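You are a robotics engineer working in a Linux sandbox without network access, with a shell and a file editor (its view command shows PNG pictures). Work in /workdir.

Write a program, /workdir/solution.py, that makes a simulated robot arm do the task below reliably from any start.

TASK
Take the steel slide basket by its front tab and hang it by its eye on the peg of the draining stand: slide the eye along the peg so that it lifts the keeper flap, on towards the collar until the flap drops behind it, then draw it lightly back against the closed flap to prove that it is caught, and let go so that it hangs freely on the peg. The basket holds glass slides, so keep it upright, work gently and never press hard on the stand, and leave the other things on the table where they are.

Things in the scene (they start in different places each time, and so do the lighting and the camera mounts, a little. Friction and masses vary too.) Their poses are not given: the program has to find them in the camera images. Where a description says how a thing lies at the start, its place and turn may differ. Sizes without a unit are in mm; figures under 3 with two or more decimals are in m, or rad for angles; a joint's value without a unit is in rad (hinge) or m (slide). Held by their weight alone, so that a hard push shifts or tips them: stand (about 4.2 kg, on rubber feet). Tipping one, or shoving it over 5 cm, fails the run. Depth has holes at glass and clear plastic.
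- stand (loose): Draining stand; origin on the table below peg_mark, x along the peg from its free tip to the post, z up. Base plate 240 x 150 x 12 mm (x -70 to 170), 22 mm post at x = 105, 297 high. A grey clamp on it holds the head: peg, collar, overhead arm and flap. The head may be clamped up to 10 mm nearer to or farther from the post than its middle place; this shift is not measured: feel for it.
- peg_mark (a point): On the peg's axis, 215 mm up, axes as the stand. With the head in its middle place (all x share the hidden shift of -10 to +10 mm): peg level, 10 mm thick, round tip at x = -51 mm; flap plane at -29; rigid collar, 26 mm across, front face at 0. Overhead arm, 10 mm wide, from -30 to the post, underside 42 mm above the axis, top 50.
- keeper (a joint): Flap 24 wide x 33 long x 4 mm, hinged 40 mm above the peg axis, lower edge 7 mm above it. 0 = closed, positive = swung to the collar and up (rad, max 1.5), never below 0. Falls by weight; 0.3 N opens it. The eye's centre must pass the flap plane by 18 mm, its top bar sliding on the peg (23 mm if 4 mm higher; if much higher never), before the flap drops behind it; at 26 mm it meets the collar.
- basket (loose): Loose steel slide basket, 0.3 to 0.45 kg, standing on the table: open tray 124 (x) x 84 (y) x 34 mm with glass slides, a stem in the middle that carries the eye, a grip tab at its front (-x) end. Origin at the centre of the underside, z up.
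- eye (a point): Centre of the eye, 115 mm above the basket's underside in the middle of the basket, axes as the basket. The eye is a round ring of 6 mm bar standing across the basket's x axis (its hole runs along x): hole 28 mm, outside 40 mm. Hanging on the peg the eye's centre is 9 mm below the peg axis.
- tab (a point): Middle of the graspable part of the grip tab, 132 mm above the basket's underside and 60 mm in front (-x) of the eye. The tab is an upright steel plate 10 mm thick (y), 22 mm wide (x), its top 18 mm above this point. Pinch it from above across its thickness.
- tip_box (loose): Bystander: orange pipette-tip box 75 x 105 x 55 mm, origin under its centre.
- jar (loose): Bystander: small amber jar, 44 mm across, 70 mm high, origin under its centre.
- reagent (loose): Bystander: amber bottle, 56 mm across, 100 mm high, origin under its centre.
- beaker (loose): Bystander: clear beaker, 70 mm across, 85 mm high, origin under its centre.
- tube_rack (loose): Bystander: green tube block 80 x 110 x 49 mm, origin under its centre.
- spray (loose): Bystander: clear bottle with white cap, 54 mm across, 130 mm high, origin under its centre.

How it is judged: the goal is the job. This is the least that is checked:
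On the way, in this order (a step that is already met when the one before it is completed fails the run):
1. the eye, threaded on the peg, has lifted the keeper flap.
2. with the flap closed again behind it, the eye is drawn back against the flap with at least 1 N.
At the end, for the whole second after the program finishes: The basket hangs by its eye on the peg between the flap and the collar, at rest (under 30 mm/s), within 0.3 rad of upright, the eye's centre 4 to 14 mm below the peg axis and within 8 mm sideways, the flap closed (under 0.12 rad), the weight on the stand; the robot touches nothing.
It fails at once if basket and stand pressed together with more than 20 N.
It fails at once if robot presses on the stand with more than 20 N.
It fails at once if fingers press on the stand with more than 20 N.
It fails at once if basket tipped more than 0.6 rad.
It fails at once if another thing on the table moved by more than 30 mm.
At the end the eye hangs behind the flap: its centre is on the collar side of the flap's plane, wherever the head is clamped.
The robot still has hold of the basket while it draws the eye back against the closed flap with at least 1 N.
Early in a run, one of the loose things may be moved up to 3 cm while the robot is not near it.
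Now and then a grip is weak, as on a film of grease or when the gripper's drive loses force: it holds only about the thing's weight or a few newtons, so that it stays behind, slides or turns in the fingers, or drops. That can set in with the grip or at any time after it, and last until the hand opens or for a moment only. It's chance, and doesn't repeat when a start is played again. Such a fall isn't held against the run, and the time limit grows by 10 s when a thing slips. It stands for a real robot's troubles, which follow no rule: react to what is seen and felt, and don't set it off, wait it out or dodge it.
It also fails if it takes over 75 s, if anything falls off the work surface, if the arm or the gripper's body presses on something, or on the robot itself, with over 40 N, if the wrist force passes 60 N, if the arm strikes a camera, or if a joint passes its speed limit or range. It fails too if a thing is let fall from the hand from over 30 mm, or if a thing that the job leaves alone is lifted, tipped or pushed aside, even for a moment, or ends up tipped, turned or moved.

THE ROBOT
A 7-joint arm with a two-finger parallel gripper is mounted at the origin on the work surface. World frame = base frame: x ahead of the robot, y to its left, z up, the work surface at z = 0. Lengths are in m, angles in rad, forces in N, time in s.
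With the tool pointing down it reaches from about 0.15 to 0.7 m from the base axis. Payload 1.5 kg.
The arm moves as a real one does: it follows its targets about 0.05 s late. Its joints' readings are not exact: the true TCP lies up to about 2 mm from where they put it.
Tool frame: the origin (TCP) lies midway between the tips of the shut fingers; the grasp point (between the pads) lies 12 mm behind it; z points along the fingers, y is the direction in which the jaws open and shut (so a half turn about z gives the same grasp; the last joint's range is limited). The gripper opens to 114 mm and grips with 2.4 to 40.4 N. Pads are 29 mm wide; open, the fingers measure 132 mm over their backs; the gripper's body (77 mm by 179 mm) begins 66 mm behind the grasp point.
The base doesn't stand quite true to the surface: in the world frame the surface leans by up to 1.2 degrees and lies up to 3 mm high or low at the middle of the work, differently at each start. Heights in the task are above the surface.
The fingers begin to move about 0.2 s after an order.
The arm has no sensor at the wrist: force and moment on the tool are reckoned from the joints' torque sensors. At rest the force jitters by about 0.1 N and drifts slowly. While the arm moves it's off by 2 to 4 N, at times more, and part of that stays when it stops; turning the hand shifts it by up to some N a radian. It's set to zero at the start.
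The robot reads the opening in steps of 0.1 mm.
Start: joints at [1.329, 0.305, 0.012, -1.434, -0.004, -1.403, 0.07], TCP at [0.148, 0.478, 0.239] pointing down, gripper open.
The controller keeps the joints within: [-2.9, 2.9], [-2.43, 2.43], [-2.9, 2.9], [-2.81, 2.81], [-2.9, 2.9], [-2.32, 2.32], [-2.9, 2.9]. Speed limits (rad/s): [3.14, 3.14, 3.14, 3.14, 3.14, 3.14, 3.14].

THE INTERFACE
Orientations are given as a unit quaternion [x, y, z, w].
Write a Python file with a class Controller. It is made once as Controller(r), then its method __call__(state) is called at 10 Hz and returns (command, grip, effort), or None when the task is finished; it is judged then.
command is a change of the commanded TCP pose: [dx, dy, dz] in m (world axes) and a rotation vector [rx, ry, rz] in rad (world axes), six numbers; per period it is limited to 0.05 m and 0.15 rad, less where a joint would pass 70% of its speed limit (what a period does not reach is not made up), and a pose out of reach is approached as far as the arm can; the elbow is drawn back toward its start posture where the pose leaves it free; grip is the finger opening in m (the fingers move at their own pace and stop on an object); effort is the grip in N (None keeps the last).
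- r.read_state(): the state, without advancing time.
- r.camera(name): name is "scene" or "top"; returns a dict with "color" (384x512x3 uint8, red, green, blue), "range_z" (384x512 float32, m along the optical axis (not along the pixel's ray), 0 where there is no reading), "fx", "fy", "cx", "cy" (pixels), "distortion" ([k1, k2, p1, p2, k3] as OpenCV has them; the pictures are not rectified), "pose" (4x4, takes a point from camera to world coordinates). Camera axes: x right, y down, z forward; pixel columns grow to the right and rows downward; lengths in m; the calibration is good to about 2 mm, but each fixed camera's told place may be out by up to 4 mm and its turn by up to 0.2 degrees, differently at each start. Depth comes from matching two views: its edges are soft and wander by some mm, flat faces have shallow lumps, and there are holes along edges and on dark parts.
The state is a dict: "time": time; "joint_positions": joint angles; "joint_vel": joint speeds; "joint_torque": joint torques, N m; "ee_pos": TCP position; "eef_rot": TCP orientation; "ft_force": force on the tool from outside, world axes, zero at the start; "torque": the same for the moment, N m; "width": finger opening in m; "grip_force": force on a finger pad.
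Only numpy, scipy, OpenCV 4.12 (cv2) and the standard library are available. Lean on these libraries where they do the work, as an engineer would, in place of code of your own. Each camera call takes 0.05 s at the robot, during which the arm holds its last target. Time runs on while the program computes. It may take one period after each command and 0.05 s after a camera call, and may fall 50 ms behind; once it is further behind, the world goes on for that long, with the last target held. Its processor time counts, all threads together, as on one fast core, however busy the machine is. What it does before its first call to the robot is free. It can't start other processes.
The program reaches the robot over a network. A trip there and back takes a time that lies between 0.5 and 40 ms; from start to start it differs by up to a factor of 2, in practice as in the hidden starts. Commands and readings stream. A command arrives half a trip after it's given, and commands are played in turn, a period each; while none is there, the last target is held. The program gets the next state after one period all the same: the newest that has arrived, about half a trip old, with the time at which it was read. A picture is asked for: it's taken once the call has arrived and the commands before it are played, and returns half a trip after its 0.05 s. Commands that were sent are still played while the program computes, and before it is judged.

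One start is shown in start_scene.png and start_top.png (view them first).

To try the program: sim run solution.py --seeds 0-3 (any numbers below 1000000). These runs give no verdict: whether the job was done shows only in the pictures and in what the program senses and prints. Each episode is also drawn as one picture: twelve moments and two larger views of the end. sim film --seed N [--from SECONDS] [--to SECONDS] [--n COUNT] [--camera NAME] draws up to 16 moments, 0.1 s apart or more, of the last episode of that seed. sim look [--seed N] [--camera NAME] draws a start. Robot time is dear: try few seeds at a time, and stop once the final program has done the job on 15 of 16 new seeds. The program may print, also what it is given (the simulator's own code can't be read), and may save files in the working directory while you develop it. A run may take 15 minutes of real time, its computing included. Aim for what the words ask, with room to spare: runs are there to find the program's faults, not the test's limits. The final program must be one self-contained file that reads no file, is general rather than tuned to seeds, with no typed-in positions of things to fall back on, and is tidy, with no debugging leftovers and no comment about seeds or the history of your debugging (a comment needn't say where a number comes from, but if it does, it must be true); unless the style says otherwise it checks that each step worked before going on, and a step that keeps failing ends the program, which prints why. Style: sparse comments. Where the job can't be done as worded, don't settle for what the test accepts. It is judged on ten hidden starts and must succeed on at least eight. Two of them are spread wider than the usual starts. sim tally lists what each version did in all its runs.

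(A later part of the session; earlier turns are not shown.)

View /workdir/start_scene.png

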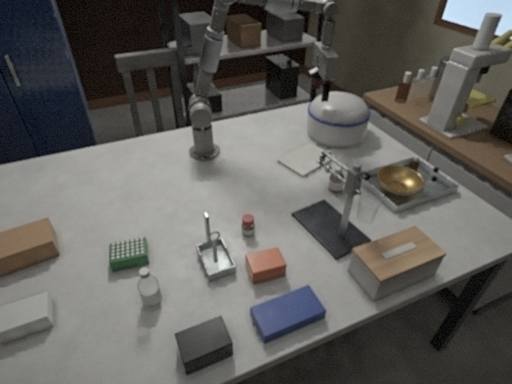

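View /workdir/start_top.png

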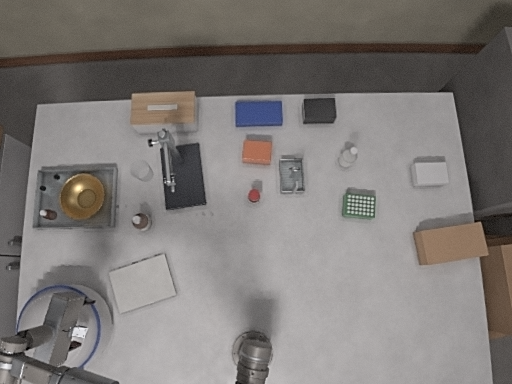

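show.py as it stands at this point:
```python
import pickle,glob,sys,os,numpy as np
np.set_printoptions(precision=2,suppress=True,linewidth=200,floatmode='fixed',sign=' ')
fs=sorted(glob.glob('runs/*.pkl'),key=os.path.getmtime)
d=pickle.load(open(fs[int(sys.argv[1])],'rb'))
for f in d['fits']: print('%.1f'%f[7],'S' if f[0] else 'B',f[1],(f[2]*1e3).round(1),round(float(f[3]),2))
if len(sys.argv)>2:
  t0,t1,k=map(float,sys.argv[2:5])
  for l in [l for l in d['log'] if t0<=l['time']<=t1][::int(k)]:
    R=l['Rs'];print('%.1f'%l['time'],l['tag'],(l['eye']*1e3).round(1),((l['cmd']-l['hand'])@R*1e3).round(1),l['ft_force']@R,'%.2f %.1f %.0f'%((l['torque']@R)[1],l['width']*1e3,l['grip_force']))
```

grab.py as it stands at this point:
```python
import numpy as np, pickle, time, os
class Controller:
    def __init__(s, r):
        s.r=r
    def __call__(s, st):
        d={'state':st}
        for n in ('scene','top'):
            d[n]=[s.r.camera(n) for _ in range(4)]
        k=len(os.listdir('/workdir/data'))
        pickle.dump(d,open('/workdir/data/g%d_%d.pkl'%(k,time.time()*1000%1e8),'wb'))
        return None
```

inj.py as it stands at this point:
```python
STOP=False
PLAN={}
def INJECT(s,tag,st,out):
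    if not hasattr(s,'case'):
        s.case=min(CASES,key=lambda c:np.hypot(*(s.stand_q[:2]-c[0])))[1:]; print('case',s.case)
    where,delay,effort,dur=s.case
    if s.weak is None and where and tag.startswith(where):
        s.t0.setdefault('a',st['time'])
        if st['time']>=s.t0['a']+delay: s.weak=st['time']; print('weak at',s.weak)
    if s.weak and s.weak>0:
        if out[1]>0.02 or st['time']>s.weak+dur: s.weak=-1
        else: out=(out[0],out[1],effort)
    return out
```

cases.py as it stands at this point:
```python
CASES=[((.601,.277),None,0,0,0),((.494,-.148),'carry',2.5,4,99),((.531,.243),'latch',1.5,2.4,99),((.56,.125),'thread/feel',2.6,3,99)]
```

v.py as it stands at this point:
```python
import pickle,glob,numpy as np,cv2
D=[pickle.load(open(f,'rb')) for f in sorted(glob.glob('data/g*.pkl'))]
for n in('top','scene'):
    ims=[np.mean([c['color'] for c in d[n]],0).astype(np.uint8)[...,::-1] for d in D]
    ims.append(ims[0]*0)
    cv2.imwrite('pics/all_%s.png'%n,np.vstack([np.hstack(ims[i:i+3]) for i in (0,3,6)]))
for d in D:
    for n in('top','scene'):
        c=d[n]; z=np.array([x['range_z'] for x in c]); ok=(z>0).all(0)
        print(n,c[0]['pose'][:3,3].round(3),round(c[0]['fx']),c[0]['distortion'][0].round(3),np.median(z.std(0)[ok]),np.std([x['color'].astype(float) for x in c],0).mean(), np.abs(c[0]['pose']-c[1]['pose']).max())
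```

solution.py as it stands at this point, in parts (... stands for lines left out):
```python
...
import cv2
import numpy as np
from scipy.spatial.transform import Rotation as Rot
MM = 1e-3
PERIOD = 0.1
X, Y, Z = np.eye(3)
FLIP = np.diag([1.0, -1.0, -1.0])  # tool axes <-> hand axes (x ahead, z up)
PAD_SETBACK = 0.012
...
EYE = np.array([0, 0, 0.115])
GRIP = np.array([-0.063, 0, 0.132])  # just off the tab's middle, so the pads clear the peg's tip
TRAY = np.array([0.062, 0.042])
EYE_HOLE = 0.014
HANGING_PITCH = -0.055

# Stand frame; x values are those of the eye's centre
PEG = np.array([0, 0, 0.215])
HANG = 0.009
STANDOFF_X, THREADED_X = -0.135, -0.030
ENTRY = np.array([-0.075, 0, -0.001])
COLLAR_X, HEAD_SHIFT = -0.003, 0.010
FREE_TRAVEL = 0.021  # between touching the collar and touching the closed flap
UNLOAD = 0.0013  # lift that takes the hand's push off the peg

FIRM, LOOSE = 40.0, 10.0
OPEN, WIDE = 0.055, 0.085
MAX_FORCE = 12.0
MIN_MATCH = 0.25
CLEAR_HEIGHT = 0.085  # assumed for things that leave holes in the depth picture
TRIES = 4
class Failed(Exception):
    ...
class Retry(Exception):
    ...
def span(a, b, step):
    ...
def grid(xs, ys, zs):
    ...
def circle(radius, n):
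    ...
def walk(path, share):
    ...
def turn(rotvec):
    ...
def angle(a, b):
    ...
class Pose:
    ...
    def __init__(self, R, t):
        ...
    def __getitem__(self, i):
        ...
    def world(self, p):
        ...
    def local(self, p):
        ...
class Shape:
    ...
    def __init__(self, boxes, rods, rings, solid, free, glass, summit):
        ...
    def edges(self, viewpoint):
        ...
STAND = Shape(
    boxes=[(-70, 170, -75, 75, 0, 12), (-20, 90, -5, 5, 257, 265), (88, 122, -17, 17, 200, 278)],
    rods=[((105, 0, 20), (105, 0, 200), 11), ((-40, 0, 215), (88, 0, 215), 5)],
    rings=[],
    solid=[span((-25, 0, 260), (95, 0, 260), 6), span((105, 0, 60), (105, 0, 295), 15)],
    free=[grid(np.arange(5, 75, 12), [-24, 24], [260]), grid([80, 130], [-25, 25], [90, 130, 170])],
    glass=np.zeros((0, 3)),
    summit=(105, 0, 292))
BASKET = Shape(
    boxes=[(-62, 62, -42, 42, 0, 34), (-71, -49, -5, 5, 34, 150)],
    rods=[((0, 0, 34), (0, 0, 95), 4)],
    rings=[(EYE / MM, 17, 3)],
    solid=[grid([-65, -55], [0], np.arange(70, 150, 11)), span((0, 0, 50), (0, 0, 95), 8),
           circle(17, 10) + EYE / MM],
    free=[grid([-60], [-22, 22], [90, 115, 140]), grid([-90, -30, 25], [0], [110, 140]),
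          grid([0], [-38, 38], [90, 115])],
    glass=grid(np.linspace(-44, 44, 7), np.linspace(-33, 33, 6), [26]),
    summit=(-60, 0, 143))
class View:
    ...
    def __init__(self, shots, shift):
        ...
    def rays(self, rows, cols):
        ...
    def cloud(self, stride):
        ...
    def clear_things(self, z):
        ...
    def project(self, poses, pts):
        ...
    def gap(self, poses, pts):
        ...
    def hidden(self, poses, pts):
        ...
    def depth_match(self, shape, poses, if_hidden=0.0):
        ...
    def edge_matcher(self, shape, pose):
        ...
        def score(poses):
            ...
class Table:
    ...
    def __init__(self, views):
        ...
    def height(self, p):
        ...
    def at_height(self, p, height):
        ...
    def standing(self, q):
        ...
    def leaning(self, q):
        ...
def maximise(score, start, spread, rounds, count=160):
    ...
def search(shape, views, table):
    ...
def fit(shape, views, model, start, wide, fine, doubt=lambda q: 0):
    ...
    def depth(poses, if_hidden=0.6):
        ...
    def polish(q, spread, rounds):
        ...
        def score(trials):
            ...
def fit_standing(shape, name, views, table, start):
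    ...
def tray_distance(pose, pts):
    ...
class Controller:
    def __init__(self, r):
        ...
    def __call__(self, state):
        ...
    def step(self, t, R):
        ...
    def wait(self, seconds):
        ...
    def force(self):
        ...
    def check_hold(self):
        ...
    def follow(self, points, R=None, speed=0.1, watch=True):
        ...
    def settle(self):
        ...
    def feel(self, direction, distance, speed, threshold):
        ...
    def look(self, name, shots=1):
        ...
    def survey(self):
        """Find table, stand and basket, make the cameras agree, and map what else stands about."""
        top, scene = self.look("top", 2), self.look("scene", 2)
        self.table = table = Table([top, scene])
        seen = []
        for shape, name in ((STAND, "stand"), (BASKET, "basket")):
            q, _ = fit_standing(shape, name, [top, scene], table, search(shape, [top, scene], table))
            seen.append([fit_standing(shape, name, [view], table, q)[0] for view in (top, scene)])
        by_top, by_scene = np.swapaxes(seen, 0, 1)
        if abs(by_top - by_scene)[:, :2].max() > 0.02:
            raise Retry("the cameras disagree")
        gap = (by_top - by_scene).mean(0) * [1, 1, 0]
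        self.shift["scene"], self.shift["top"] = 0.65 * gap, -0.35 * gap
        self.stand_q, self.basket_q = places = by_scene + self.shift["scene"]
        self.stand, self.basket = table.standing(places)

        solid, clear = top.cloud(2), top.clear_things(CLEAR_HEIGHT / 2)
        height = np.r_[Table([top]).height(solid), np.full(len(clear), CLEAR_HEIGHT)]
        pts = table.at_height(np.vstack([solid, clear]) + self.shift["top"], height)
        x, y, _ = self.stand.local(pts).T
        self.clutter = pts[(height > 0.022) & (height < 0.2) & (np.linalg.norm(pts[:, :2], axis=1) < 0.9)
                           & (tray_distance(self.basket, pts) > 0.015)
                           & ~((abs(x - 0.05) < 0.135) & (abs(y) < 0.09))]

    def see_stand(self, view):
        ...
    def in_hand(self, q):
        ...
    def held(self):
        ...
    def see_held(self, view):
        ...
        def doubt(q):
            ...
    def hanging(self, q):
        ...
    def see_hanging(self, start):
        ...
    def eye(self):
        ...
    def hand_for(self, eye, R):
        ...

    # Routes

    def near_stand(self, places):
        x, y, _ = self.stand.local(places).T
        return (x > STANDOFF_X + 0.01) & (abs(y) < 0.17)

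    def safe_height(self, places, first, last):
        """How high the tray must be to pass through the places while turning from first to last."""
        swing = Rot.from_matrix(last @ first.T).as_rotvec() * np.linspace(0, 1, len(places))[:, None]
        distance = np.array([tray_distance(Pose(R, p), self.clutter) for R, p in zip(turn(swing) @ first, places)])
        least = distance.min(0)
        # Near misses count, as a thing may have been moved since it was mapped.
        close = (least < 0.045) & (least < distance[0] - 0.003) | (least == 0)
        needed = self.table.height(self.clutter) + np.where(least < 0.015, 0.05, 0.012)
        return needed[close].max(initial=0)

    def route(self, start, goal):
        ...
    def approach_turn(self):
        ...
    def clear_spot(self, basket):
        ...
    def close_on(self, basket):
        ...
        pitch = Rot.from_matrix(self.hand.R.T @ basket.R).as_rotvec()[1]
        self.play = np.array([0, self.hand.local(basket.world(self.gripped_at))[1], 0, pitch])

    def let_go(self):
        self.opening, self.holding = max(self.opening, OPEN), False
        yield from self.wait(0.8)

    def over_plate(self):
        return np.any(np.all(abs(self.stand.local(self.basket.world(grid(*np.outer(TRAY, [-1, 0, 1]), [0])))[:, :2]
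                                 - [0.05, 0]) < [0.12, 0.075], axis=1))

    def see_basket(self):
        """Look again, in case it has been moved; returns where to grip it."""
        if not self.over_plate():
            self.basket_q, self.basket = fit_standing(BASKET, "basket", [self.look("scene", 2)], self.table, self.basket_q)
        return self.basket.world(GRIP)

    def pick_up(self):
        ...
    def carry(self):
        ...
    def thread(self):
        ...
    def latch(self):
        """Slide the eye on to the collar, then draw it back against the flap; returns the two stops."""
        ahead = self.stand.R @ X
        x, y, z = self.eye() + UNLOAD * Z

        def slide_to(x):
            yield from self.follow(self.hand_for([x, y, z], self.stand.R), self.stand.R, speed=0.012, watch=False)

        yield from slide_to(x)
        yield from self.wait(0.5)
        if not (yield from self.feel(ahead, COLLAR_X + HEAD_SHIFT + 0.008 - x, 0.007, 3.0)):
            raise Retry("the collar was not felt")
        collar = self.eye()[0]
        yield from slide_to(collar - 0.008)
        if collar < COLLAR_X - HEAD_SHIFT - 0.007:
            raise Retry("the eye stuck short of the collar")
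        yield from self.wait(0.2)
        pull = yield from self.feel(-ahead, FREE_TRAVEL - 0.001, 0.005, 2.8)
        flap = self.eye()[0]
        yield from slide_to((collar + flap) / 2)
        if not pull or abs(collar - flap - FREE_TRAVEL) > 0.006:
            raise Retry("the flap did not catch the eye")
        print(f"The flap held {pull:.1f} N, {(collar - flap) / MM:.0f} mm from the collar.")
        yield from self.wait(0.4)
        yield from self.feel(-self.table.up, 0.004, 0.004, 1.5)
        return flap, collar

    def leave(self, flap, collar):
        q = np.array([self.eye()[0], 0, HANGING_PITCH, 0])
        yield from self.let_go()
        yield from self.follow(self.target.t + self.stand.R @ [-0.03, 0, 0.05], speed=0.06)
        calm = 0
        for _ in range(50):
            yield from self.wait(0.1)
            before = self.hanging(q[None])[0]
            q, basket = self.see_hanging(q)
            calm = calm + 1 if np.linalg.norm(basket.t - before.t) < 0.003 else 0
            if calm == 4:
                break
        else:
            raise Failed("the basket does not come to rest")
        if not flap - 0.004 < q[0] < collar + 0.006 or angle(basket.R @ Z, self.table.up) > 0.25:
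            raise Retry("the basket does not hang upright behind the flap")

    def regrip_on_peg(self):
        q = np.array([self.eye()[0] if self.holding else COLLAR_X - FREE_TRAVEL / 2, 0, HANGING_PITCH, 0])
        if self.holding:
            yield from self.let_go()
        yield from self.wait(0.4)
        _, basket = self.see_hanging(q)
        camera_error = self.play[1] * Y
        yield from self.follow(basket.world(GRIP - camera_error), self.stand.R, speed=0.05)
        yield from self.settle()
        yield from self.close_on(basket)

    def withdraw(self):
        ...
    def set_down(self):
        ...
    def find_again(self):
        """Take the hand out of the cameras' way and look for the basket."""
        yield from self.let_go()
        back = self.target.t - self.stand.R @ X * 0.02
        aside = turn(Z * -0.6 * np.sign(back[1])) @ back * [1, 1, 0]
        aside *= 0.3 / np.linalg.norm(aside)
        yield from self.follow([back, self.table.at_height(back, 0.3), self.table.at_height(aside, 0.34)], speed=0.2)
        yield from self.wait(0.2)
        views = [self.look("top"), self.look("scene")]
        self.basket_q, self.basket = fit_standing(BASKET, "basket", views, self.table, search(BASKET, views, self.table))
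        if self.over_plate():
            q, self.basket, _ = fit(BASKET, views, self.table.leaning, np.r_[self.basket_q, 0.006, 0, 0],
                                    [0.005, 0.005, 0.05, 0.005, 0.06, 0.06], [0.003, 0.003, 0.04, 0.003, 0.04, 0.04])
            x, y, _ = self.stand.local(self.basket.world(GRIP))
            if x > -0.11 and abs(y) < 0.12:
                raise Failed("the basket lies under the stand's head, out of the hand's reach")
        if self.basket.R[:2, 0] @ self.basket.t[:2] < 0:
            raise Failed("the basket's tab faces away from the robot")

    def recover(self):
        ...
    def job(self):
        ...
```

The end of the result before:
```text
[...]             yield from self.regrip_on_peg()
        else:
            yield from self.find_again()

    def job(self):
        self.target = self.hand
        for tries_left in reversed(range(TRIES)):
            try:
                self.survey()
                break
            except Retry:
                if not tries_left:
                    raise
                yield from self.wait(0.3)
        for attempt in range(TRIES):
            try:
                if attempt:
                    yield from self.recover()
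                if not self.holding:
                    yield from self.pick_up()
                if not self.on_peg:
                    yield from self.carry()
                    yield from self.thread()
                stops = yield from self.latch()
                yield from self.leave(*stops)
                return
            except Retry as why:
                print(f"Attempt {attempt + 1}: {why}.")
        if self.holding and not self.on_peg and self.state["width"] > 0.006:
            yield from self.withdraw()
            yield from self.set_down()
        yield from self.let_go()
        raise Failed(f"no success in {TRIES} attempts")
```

```bash
cd /workdir; python3 - <<'E'
s=open('solution.py').read()
def rep(a,b):
    global s
    assert s.count(a)==1,(s.count(a),a)
    s=s.replace(a,b)
def between(a,b,new):
    global s
    i=s.index(a);j=s.index(b,i);s=s[:i]+new+s[j:]
between("    def over_plate(","    def see_basket(","")
rep("    def safe_height(",'''    def over_plate(self, pts, margin=0.0):
        low, high = STAND.boxes[0][:, :2] * MM
        xy = self.stand.local(pts)[:, :2]
        return np.all((xy > low - margin) & (xy < high + margin), axis=1)

    def basket_on_plate(self):
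        return self.over_plate(self.basket.world(grid(*np.outer(TRAY, [-1, 0, 1]), [0]))).any()

    def safe_height(''')
rep("if not self.over_plate():","if not self.basket_on_plate():");rep("if self.over_plate():","if self.basket_on_plate():")
rep('''        x, y, _ = self.stand.local(pts).T
        self.clutter''','''        self.clutter''')
rep('''> 0.015)
                           & ~((abs(x - 0.05) < 0.135) & (abs(y) < 0.09))]''','''> 0.015) & ~self.over_plate(pts, 0.015)]''')
rep('''        if self.holding:
            yield from self.let_go()
        yield from self.wait(0.4)''','''        yield from self.let_go()
        yield from self.wait(0.4)''')
rep("-0.135, -0.030","-0.135, -0.028")
rep("HEAD_SHIFT + 0.008 - x","HEAD_SHIFT + 0.011 - x");rep("HEAD_SHIFT - 0.007","HEAD_SHIFT - 0.009")
rep('''            self.basket_q, self.basket = fit_standing(BASKET, "basket", [self.look("scene", 2)], self.table, self.basket_q)
''','''            views = [self.look("scene", 2)]
            self.basket_q, self.basket = fit_standing(BASKET, "basket", views, self.table, self.basket_q)
''')
rep('''        self.basket_q, self.basket = fit_standing(BASKET, "basket", views, self.table, search(BASKET, views, self.table))
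''','''        rough = search(BASKET, views, self.table)
        self.basket_q, self.basket = fit_standing(BASKET, "basket", views, self.table, rough)
''')
open('solution.py','w').write(s)
w=open('inj.py').read().replace("else: out=(out[0],out[1],effort)","else: out=(out[0],out[1],effort) if effort else (out[0],0.0125,5)")
open('inj.py','w').write(w)
E
mv runs/* old/; cat > cases.py <<'E'
CASES=[((.494,-.148),None,0,0,0),((.531,.243),'carry',2.0,0,0.7),((.59,-.15),'thread/feel',0.1,2.4,99)]
E
cat solution.py wrap.py inj.py cases.py > dev.py; sim run dev.py --seeds 5-6;  sim run dev.py --seeds 2; for i in 0 1 2; do python3 show.py $i | tail -n +7; echo; done
```

```text
seed 5: ran (52.03 s, 1.19 s of it while the program computed)
  peaks (forces smoothed over 0.04 s; joint_speed as a share of its limit): {'wrist_N': 9.05, 'joint_speed': 0.45}
  printed:
    case ('carry', 2.0, 0, 0.7)
    weak at 11.8083
    Attempt 1: the tab slipped out of the fingers.
    Attempt 2: the basket was not recognised.
    The flap held 5.3 N, 21 mm from the collar.
    Done: the basket hangs on the peg behind the flap.
    stand [ 0.532  0.243 -0.099] basket [ 0.359  0.011 -0.309]
seed 6: ran (36.42 s, 0.83 s of it while the program computed)
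  peaks (forces smoothed over 0.04 s; joint_speed as a share of its limit): {'wrist_N': 8.71, 'joint_speed': 0.24}
  printed:
    case (None, 0, 0, 0)
    The flap held 5.6 N, 21 mm from the collar.
    Done: the basket hangs on the peg behind the flap.
    stand [ 0.495 -0.148 -0.048] basket [0.548 0.245 0.012]
seed 5 drawn, picture: /workdir/pics/film_23_5.png
seed 6 drawn, picture: /workdir/pics/film_23_6.png
2 run
seed 2: ran (51.59 s, 1.22 s of it while the program computed)
  peaks (forces smoothed over 0.04 s; joint_speed as a share of its limit): {'wrist_N': 10.19, 'joint_speed': 0.46}
  printed:
    case ('thread/feel', 0.1, 2.4, 99)
    weak at 15.9083
    Attempt 1: the tab slipped out of the fingers.
    The flap held 4.8 N, 21 mm from the collar.
    Done: the basket hangs on the peg behind the flap.
    stand [ 0.579 -0.123 -0.165] basket [ 0.416 -0.104 -0.082]
seed 2 drawn, picture: /workdir/pics/film_24_2.png
1 run
3.9 B standing [ 566.30  254.00    1.60] 0.61
5.7 B standing [ 548.50  244.80   12.20] 0.63
8.4 B in_hand [-0.10 -2.60  0.20  1.00] 0.68
8.4 S standing [ 495.20 -148.10  -45.40] 0.57
12.7 S standing [ 495.20 -148.10  -47.70] 0.65
12.7 B in_hand [-0.10 -1.70  1.20  2.50] 0.53
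15.2 B in_hand [-0.10 -1.80  1.00  1.70] 0.45
19.2 B in_hand [-0.10 -2.30  0.80  2.20] 0.39
34.6 B hanging [-20.00  17.60 -56.10  -6.30] 0.3
34.7 B hanging [-18.50  19.70 -55.10   0.80] 0.3
34.9 B hanging [-19.80  15.70 -56.40 -10.80] 0.34
35.0 B hanging [-18.40  14.30 -56.80 -10.80] 0.38

5.3 B standing [ 616.10 -252.80 -275.10] 0.73
7.6 B standing [ 616.10 -252.80 -275.90] 0.73
9.7 B in_hand [-0.00 -2.40  0.20 -3.20] 0.73
9.7 S standing [532.00 242.10 -92.70] 0.59
16.0 B standing [  179.50   530.80 -2528.30] 0.19
18.8 B standing [ 358.70   11.60 -301.30] 0.58
21.0 B standing [ 360.50   10.40 -310.90] 0.54
23.0 B standing [ 359.00   11.10 -309.10] 0.55
25.1 B in_hand [-0.10 -0.60  1.10 -0.50] 0.6
25.1 S standing [531.90 241.90 -87.50] 0.64
27.0 S standing [532.30 242.90 -99.30] 0.69
27.0 B in_hand [-0.20 -0.60  0.90 -1.10] 0.62
29.1 B in_hand [-0.20 -0.50  1.00 -1.50] 0.57
33.2 B in_hand [-0.30 -1.10  0.60 -1.80] 0.67
50.0 B hanging [ -2.20 -37.50 -39.90 -34.70] 0.64
50.2 B hanging [ -2.20 -25.90 -46.20 -19.00] 0.7
50.3 B hanging [ -3.30 -17.20 -41.80 -47.40] 0.66
50.5 B hanging [ -2.70  -4.10 -46.80   5.40] 0.73
50.7 B hanging [ -2.60 -24.10 -40.90 -38.70] 0.72

4.0 B standing [ 619.80  286.50 -211.10] 0.7
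6.2 B standing [ 619.80  286.60 -208.30] 0.7
8.4 B in_hand [ 0.00  2.30 -0.70 -2.10] 0.71
8.4 S standing [ 577.90 -122.30 -163.00] 0.63
13.1 S standing [ 577.50 -122.10 -165.90] 0.71
13.1 B in_hand [-0.10  2.30 -0.70 -4.80] 0.54
15.5 B in_hand [-0.10  1.90 -1.00 -5.30] 0.35
19.3 B standing [ 415.90 -104.60  -80.80] 0.6
21.5 B standing [ 415.70 -104.50  -82.70] 0.47
23.0 B standing [ 416.00 -104.20  -82.40] 0.43
25.1 B in_hand [ 0.10  0.40 -0.70  2.60] 0.57
25.1 S standing [ 579.20 -123.30 -163.20] 0.65
26.0 S standing [ 578.60 -122.90 -165.40] 0.65
26.0 B in_hand [ 0.10  2.30 -1.20  2.20] 0.37
28.2 B in_hand [-0.00  2.30 -0.50  3.00] 0.4
32.2 B in_hand [-0.10  1.60  0.10  1.50] 0.34
49.6 B hanging [-11.70  23.70 -57.30   3.00] 0.26
49.7 B hanging [-11.30  24.10 -55.10  -2.30] 0.23
49.9 B hanging [-10.80  21.80 -53.80  -2.90] 0.27
50.1 B hanging [-10.90  23.90 -55.10  -8.50] 0.24
50.2 B hanging [-12.10  24.60 -56.60  -2.30] 0.26
```

```bash
cd /workdir; python3 - <<'E'
import pickle,glob,os,numpy as np,cv2
fs=sorted(glob.glob('runs/*.pkl'),key=os.path.getmtime);d=pickle.load(open(fs[1],'rb'))
P=[p for p in d['pics'] if 15<p[1]<19.5]
cv2.imwrite('pics/t.png',np.vstack([np.hstack([p[2]['color'][...,::-1] for p in P[i:i+2]]) for i in(0,2)]))
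E
python3 show.py 1 11.5 16 2 | tr -s ' ' | grep -v ' [BS] '; sim film --seed 2 --from 15.7 --to 17.6 --n 12
```

View /workdir/pics/t.png

```text
11.5 carry/follow [ -34.00 -367.00 -68.10] [-21.50 31.10 -1.70] [ 3.75 -2.21 -2.28] -0.95 9.8 40
11.7 carry/follow [ -61.40 -327.30 -68.00] [-20.10 33.40 -1.80] [ 2.75 -3.18 -1.37] -0.55 9.8 40
11.9 carry/follow [ -83.10 -283.90 -66.80] [-21.70 34.40 -2.30] [ 6.30 -2.01 -3.66] -1.58 10.0 5
12.1 carry/follow [-107.20 -240.70 -66.50] [-17.80 35.40 -2.90] [ 4.01 -3.75 0.29] -1.14 12.0 0
12.3 carry/follow [-127.00 -195.70 -66.40] [-14.70 34.10 -3.10] [ 1.53 -0.42 -0.51] -0.62 12.4 0
12.5 carry/follow [-142.70 -152.50 -66.50] [-11.40 32.20 -2.90] [ 1.98 -1.95 0.15] -0.54 12.5 0
12.7 carry/follow [-156.20 -112.80 -66.90] [-5.70 30.50 -2.60] [ 2.42 -1.77 -0.82] -0.83 12.5 0
12.9 recover/recover/wait [-162.50 -75.80 -66.60] [-1.50 11.00 -2.90] [ 2.66 -2.20 -0.16] -0.83 0.8 0
13.1 recover/recover/wait [-164.70 -65.20 -67.80] [ 0.70 1.40 -2.00] [ 1.80 -2.61 -0.99] -0.73 0.4 0
13.3 recover/recover/find_again/let_go/wait [ 0.00 0.00 0.00] [-0.00 0.60 -0.70] [ 3.97 -2.25 -0.22] -1.24 0.4 0
13.5 recover/recover/find_again/let_go/wait [ 0.00 0.00 0.00] [-0.10 0.20 -0.10] [ 2.76 -2.31 -1.04] -0.97 6.6 0
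13.7 recover/recover/find_again/let_go/wait [ 0.00 0.00 0.00] [-0.10 0.10 -0.00] [ 2.79 -1.83 -1.07] -0.98 28.6 0
13.9 recover/recover/find_again/let_go/wait [ 0.00 0.00 0.00] [-0.10 -0.00 -0.00] [ 3.40 -2.00 -0.88] -1.13 50.9 0
14.1 recover/recover/find_again/follow [ 0.00 0.00 0.00] [-10.60 -0.40 -0.10] [ 2.88 -1.68 -0.05] -0.85 55.0 0
14.3 recover/recover/find_again/follow [ 0.00 0.00 0.00] [-7.80 1.30 20.20] [ 3.44 -0.58 -0.94] -1.13 55.0 0
14.5 recover/recover/find_again/follow [ 0.00 0.00 0.00] [ 1.50 0.20 39.80] [ 3.68 -0.27 -0.42] -1.03 55.0 0
14.7 recover/recover/find_again/follow [ 0.00 0.00 0.00] [ 1.60 1.00 47.70] [ 2.25 -2.45 -1.00] -0.78 55.0 0
14.9 recover/recover/find_again/follow [ 0.00 0.00 0.00] [ 10.10 -45.00 15.40] [ 2.27 -0.55 1.06] -0.82 55.0 0
15.1 recover/recover/find_again/follow [ 0.00 0.00 0.00] [ 9.10 -45.20 9.50] [ 1.86 -1.24 0.30] -0.53 55.0 0
15.3 recover/recover/find_again/follow [ 0.00 0.00 0.00] [ 9.20 -33.50 8.90] [ 2.32 -0.57 0.18] -0.77 55.0 0
15.5 recover/recover/find_again/follow [ 0.00 0.00 0.00] [ 6.00 -21.20 6.20] [ 3.24 -0.80 -0.99] -1.05 55.0 0
15.7 recover/recover/find_again/follow [ 0.00 0.00 0.00] [ 3.40 -5.80 1.90] [ 2.19 -1.47 -0.08] -0.66 55.0 0
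15.9 recover/recover/find_again/wait [ 0.00 0.00 0.00] [ 1.00 0.90 0.10] [ 1.07 -1.01 0.34] -0.28 55.0 0
picture: /workdir/pics/part_4_2.png
```

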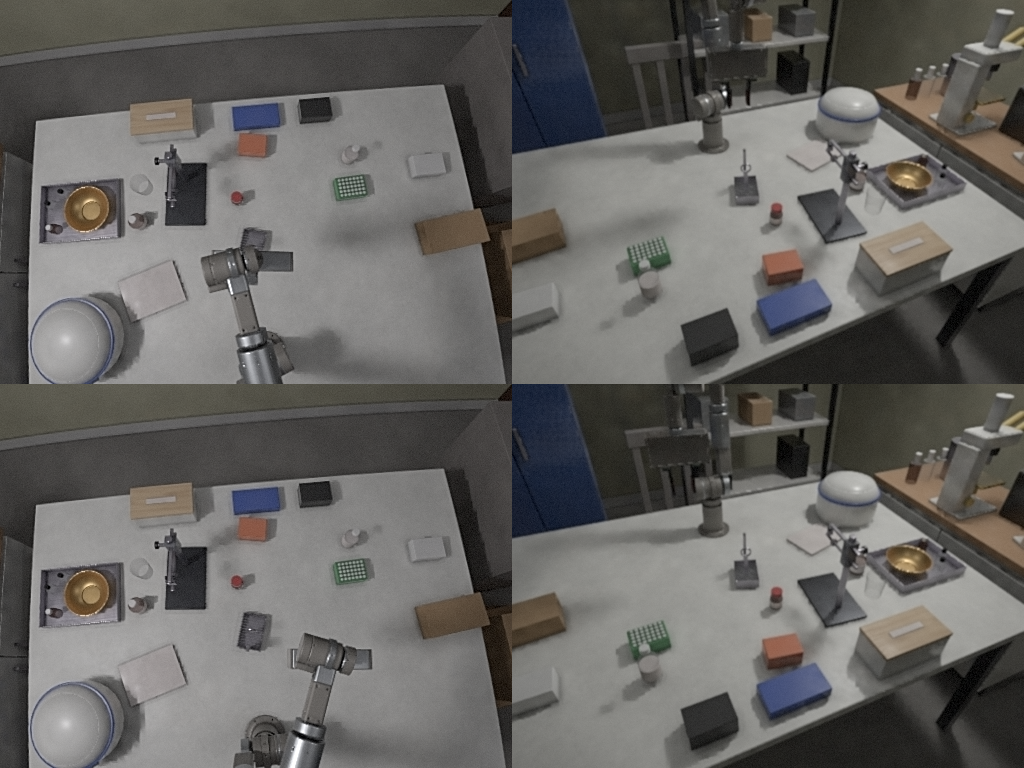

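```bash
cd /workdir; python3 - <<'E'
s=open('solution.py').read()
a='''        aside = turn(Z * -0.6 * np.sign(back[1])) @ back * [1, 1, 0]
        aside *= 0.3 / np.linalg.norm(aside)
'''
b='''        bearing = np.arctan2(back[1], back[0]) + np.copysign(0.6, self.stand.t[1])
        aside = turn(Z * np.clip(bearing, -1.2, 1.2)) @ X * 0.32
'''
assert a in s;open('solution.py','w').write(s.replace(a,b))
E
sim run solution.py --seeds 100-105
```

```text
seed 100: ran (40.43 s, 1.15 s of it while the program computed)
  peaks (forces smoothed over 0.04 s; joint_speed as a share of its limit): {'wrist_N': 9.77, 'joint_speed': 0.44}
  printed:
    The flap held 4.6 N, 21 mm from the collar.
    Done: the basket hangs on the peg behind the flap.
seed 101: ran (37.18 s, 0.84 s of it while the program computed)
  peaks (forces smoothed over 0.04 s; joint_speed as a share of its limit): {'wrist_N': 9.2, 'joint_speed': 0.31}
  printed:
    The flap held 4.7 N, 21 mm from the collar.
    Done: the basket hangs on the peg behind the flap.
seed 102: ran (36.62 s, 0.89 s of it while the program computed)
  peaks (forces smoothed over 0.04 s; joint_speed as a share of its limit): {'wrist_N': 9.31, 'joint_speed': 0.25}
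  printed:
    The flap held 5.6 N, 21 mm from the collar.
    Done: the basket hangs on the peg behind the flap.
seed 103: ran (4.04 s, 0.88 s of it while the program computed)
  peaks (forces smoothed over 0.04 s; joint_speed as a share of its limit): {'wrist_N': 0.4, 'joint_speed': 0.01}
  printed:
    Stopped: the stand was not recognised.
seed 104: ran (38.28 s, 0.91 s of it while the program computed)
  peaks (forces smoothed over 0.04 s; joint_speed as a share of its limit): {'wrist_N': 9.56, 'joint_speed': 0.22}
  printed:
    The flap held 5.4 N, 21 mm from the collar.
    Done: the basket hangs on the peg behind the flap.
seed 105: ran (50.49 s, 0.99 s of it while the program computed)
  peaks (forces smoothed over 0.04 s; joint_speed as a share of its limit): {'wrist_N': 16.68, 'joint_speed': 0.3}
  printed:
    Attempt 1: the basket slipped on lifting.
    Attempt 2: the hand met something on its way.
    Attempt 3: the basket is not on the peg.
    The flap held 5.3 N, 21 mm from the collar.
    Done: the basket hangs on the peg behind the flap.
seed 100 drawn, picture: /workdir/pics/film_30_100.png
seed 101 drawn, picture: /workdir/pics/film_30_101.png
seed 102 drawn, picture: /workdir/pics/film_30_102.png
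seed 103 drawn, picture: /workdir/pics/film_30_103.png
seed 104 drawn, picture: /workdir/pics/film_30_104.png
seed 105 drawn, picture: /workdir/pics/film_30_105.png
6 run
```

View /workdir/pics/film_30_105.png

```bash
cd /workdir; sim run grab.py --seeds 103; ls data; sim film --seed 105 --from 7 --to 22 --n 16; sim tally | tail -5
```

View /workdir/pics/film_30_103.png

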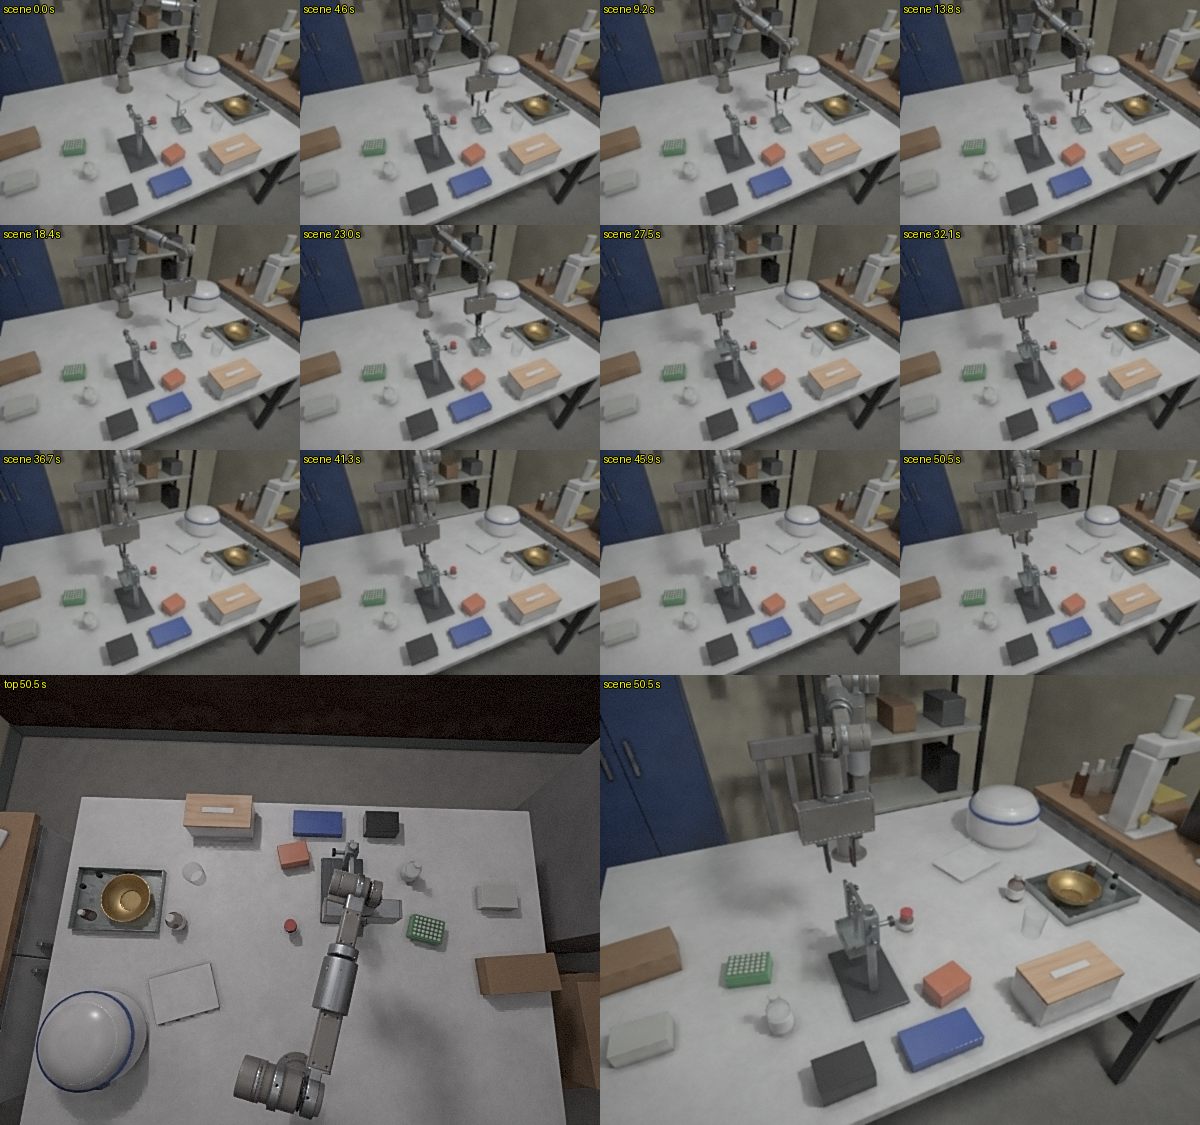

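```text
seed 103: ran (1.77 s)
  peaks (forces smoothed over 0.04 s; joint_speed as a share of its limit): {'wrist_N': 0.4, 'joint_speed': 0.01}
1 run
g0_16614261.pkl
g1_16659149.pkl
g2_16659400.pkl
g3_16660679.pkl
g4_16662496.pkl
g5_16686258.pkl
g6_16687096.pkl
g7_16687553.pkl
g9_20637513.pkl
rec.pk
picture: /workdir/pics/part_5_105.png
version 5, dev.py: 3 runs, on seeds 1-3; peak wrist force 10 N, highest fall 0 mm, largest shift of a thing to be left alone 0 mm
version 6, dev.py: 4 runs, on seeds 4-7; peak wrist force 25 N, highest fall 0 mm, largest shift of a thing to be left alone 0 mm
version 7, dev.py: 4 runs, on seeds 1,4-6; peak wrist force 10 N, highest fall 0 mm, largest shift of a thing to be left alone 0 mm
version 8, dev.py: 3 runs, on seeds 2,5-6; peak wrist force 10 N, highest fall 16 mm, largest shift of a thing to be left alone 0 mm
version 9, solution.py as it stands: 6 runs, on seeds 100-105; peak wrist force 17 N, highest fall 3 mm, largest shift of a thing to be left alone 0 mm
```

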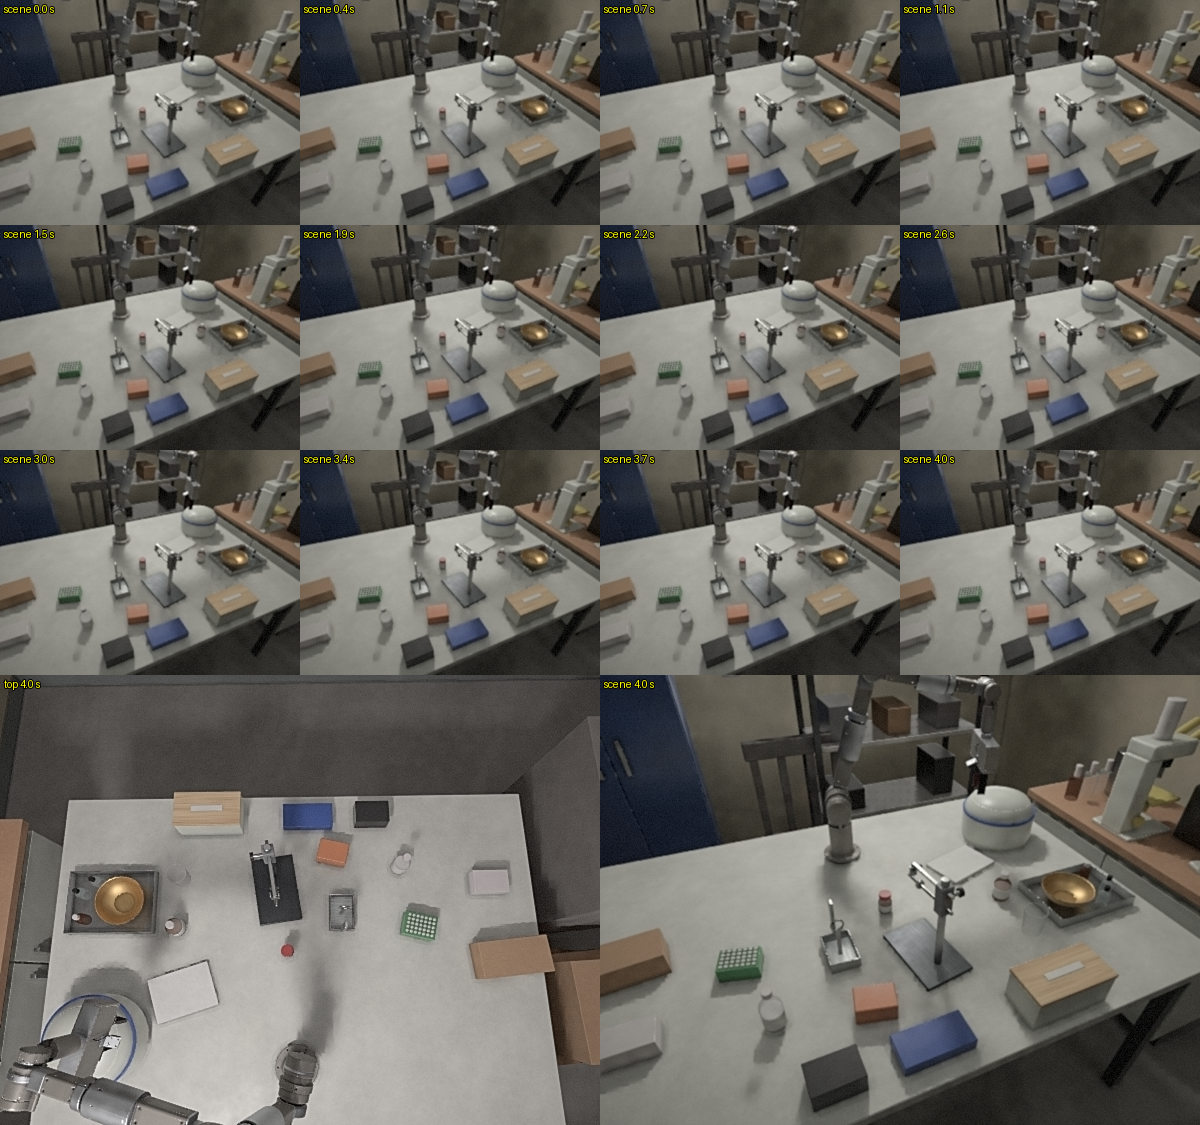

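View /workdir/pics/part_5_105.png

```bash
cd /workdir; cat > v12.py <<'E'
import pickle,glob,numpy as np,cv2,solution as S
np.set_printoptions(precision=3,suppress=True,linewidth=200)
for f in sorted(glob.glob('data/g*.pkl')):
    d=pickle.load(open(f,'rb'));V=[S.View(d[n][:2],0) for n in('top','scene')];T=S.Table(V)
    for sh in(S.STAND,S.BASKET):
        q0=S.search(sh,V,T);q,p,m=S.fit(sh,V,T.standing,q0,[.015,.015,.08],[.004,.004,.05])
        print(q0,q,round(m,2),[S.fit(sh,[v],T.standing,q,[.015,.015,.08],[.004,.004,.05])[2].round(2) for v in V])
ims=[]
for v,(u,w) in zip(V,((232,175),(285,200))):
    z=v.depth;rows,cols=np.mgrid[:384,:512];P=v.rays(rows.ravel(),cols.ravel())*z.reshape(-1,1)+v.pose.t
    H=cv2.applyColorMap(np.clip(P[:,2].reshape(384,512)/.32*255,0,255).astype(np.uint8),cv2.COLORMAP_TURBO);H[z==0]=0
    ims.append(cv2.resize(H[w-60:w+60,u-60:u+60],None,fx=5,fy=5,interpolation=0))
cv2.imwrite('pics/t.png',np.hstack(ims))
E
python3 v12.py | sed 's/np.float..//g'
```

View /workdir/pics/t.png

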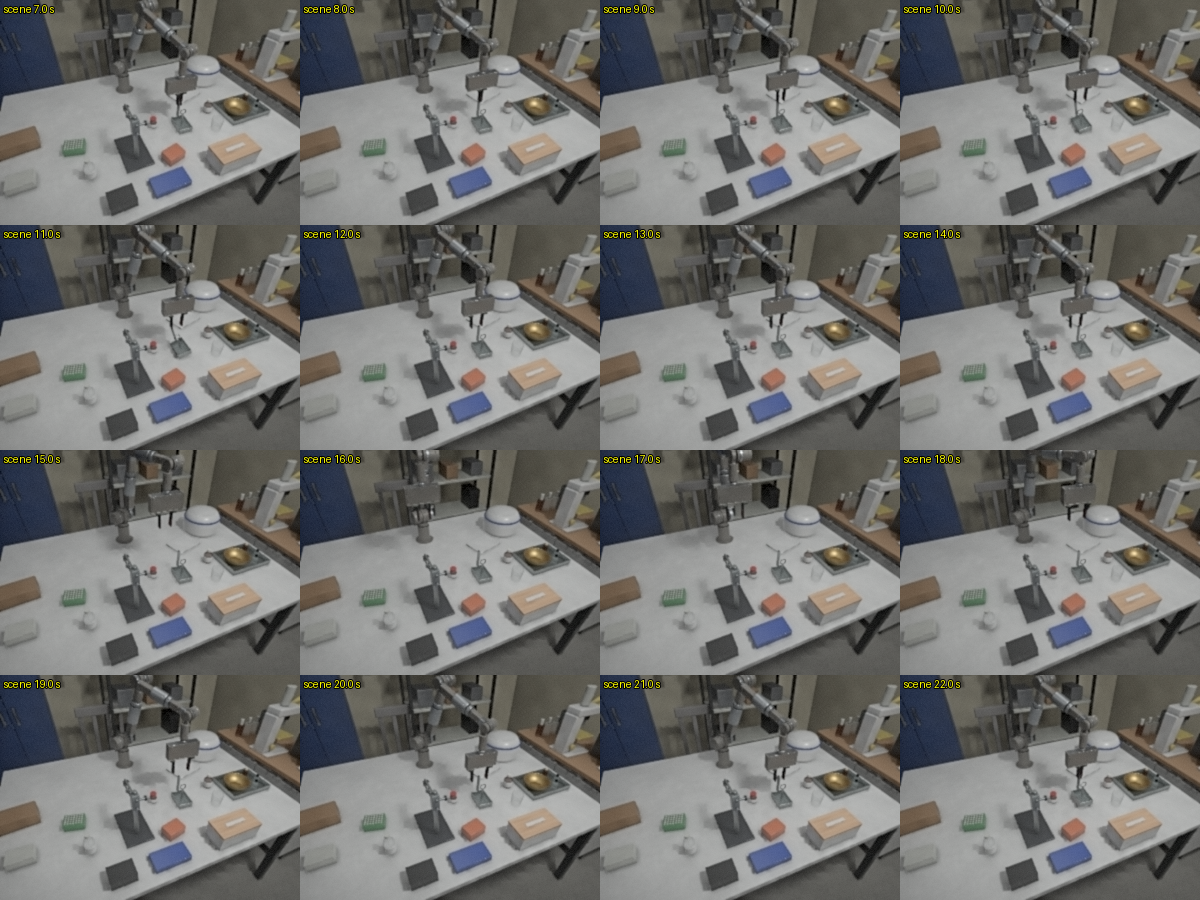

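```text
[ 0.606 -0.191 -0.142] [ 0.616 -0.196 -0.199] 0.47 [(0.54), (0.5)]
[0.65  0.212 0.008] [ 0.646  0.211 -0.082] 0.72 [(0.73), (0.73)]
[ 0.598 -0.151 -0.142] [ 0.59  -0.148 -0.163] 0.64 [(0.64), (0.57)]
[ 0.62   0.284 -0.142] [ 0.621  0.285 -0.201] 0.73 [(0.75), (0.72)]
[0.521 0.17  0.008] [0.524 0.168 0.028] 0.64 [(0.65), (0.68)]
[ 0.62  -0.147 -0.292] [ 0.628 -0.15  -0.285] 0.69 [(0.75), (0.65)]
[0.552 0.124 0.158] [0.556 0.127 0.172] 0.38 [(0.56), (0.63)]
[ 0.597 -0.248 -0.142] [ 0.599 -0.244 -0.072] 0.63 [(0.76), (0.69)]
[ 0.606  0.279 -0.292] [ 0.601  0.277 -0.174] 0.63 [(0.59), (0.72)]
[ 0.566 -0.248 -0.292] [ 0.567 -0.25  -0.394] 0.75 [(0.8), (0.72)]
[ 0.536  0.24  -0.142] [ 0.531  0.242 -0.093] 0.65 [(0.5), (0.68)]
[ 0.597 -0.245 -0.292] [ 0.596 -0.24  -0.286] 0.74 [(0.77), (0.72)]
[ 0.499  0.19  -0.142] [ 0.482  0.194 -0.104] 0.56 [(0.57), (0.66)]
[ 0.541 -0.208  0.158] [ 0.538 -0.204  0.288] 0.68 [(0.77), (0.66)]
[ 0.491 -0.15   0.008] [ 0.497 -0.148 -0.05 ] 0.54 [(0.63), (0.56)]
[0.568 0.251 0.008] [0.57  0.254 0.002] 0.63 [(0.7), (0.66)]
[0.538 0.07  0.008] [0.539 0.066 0.137] 0.19 [(0.35), (0.76)]
[ 0.502 -0.159  0.008] [ 0.505 -0.165 -0.033] 0.53 [(0.73), (0.64)]
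```

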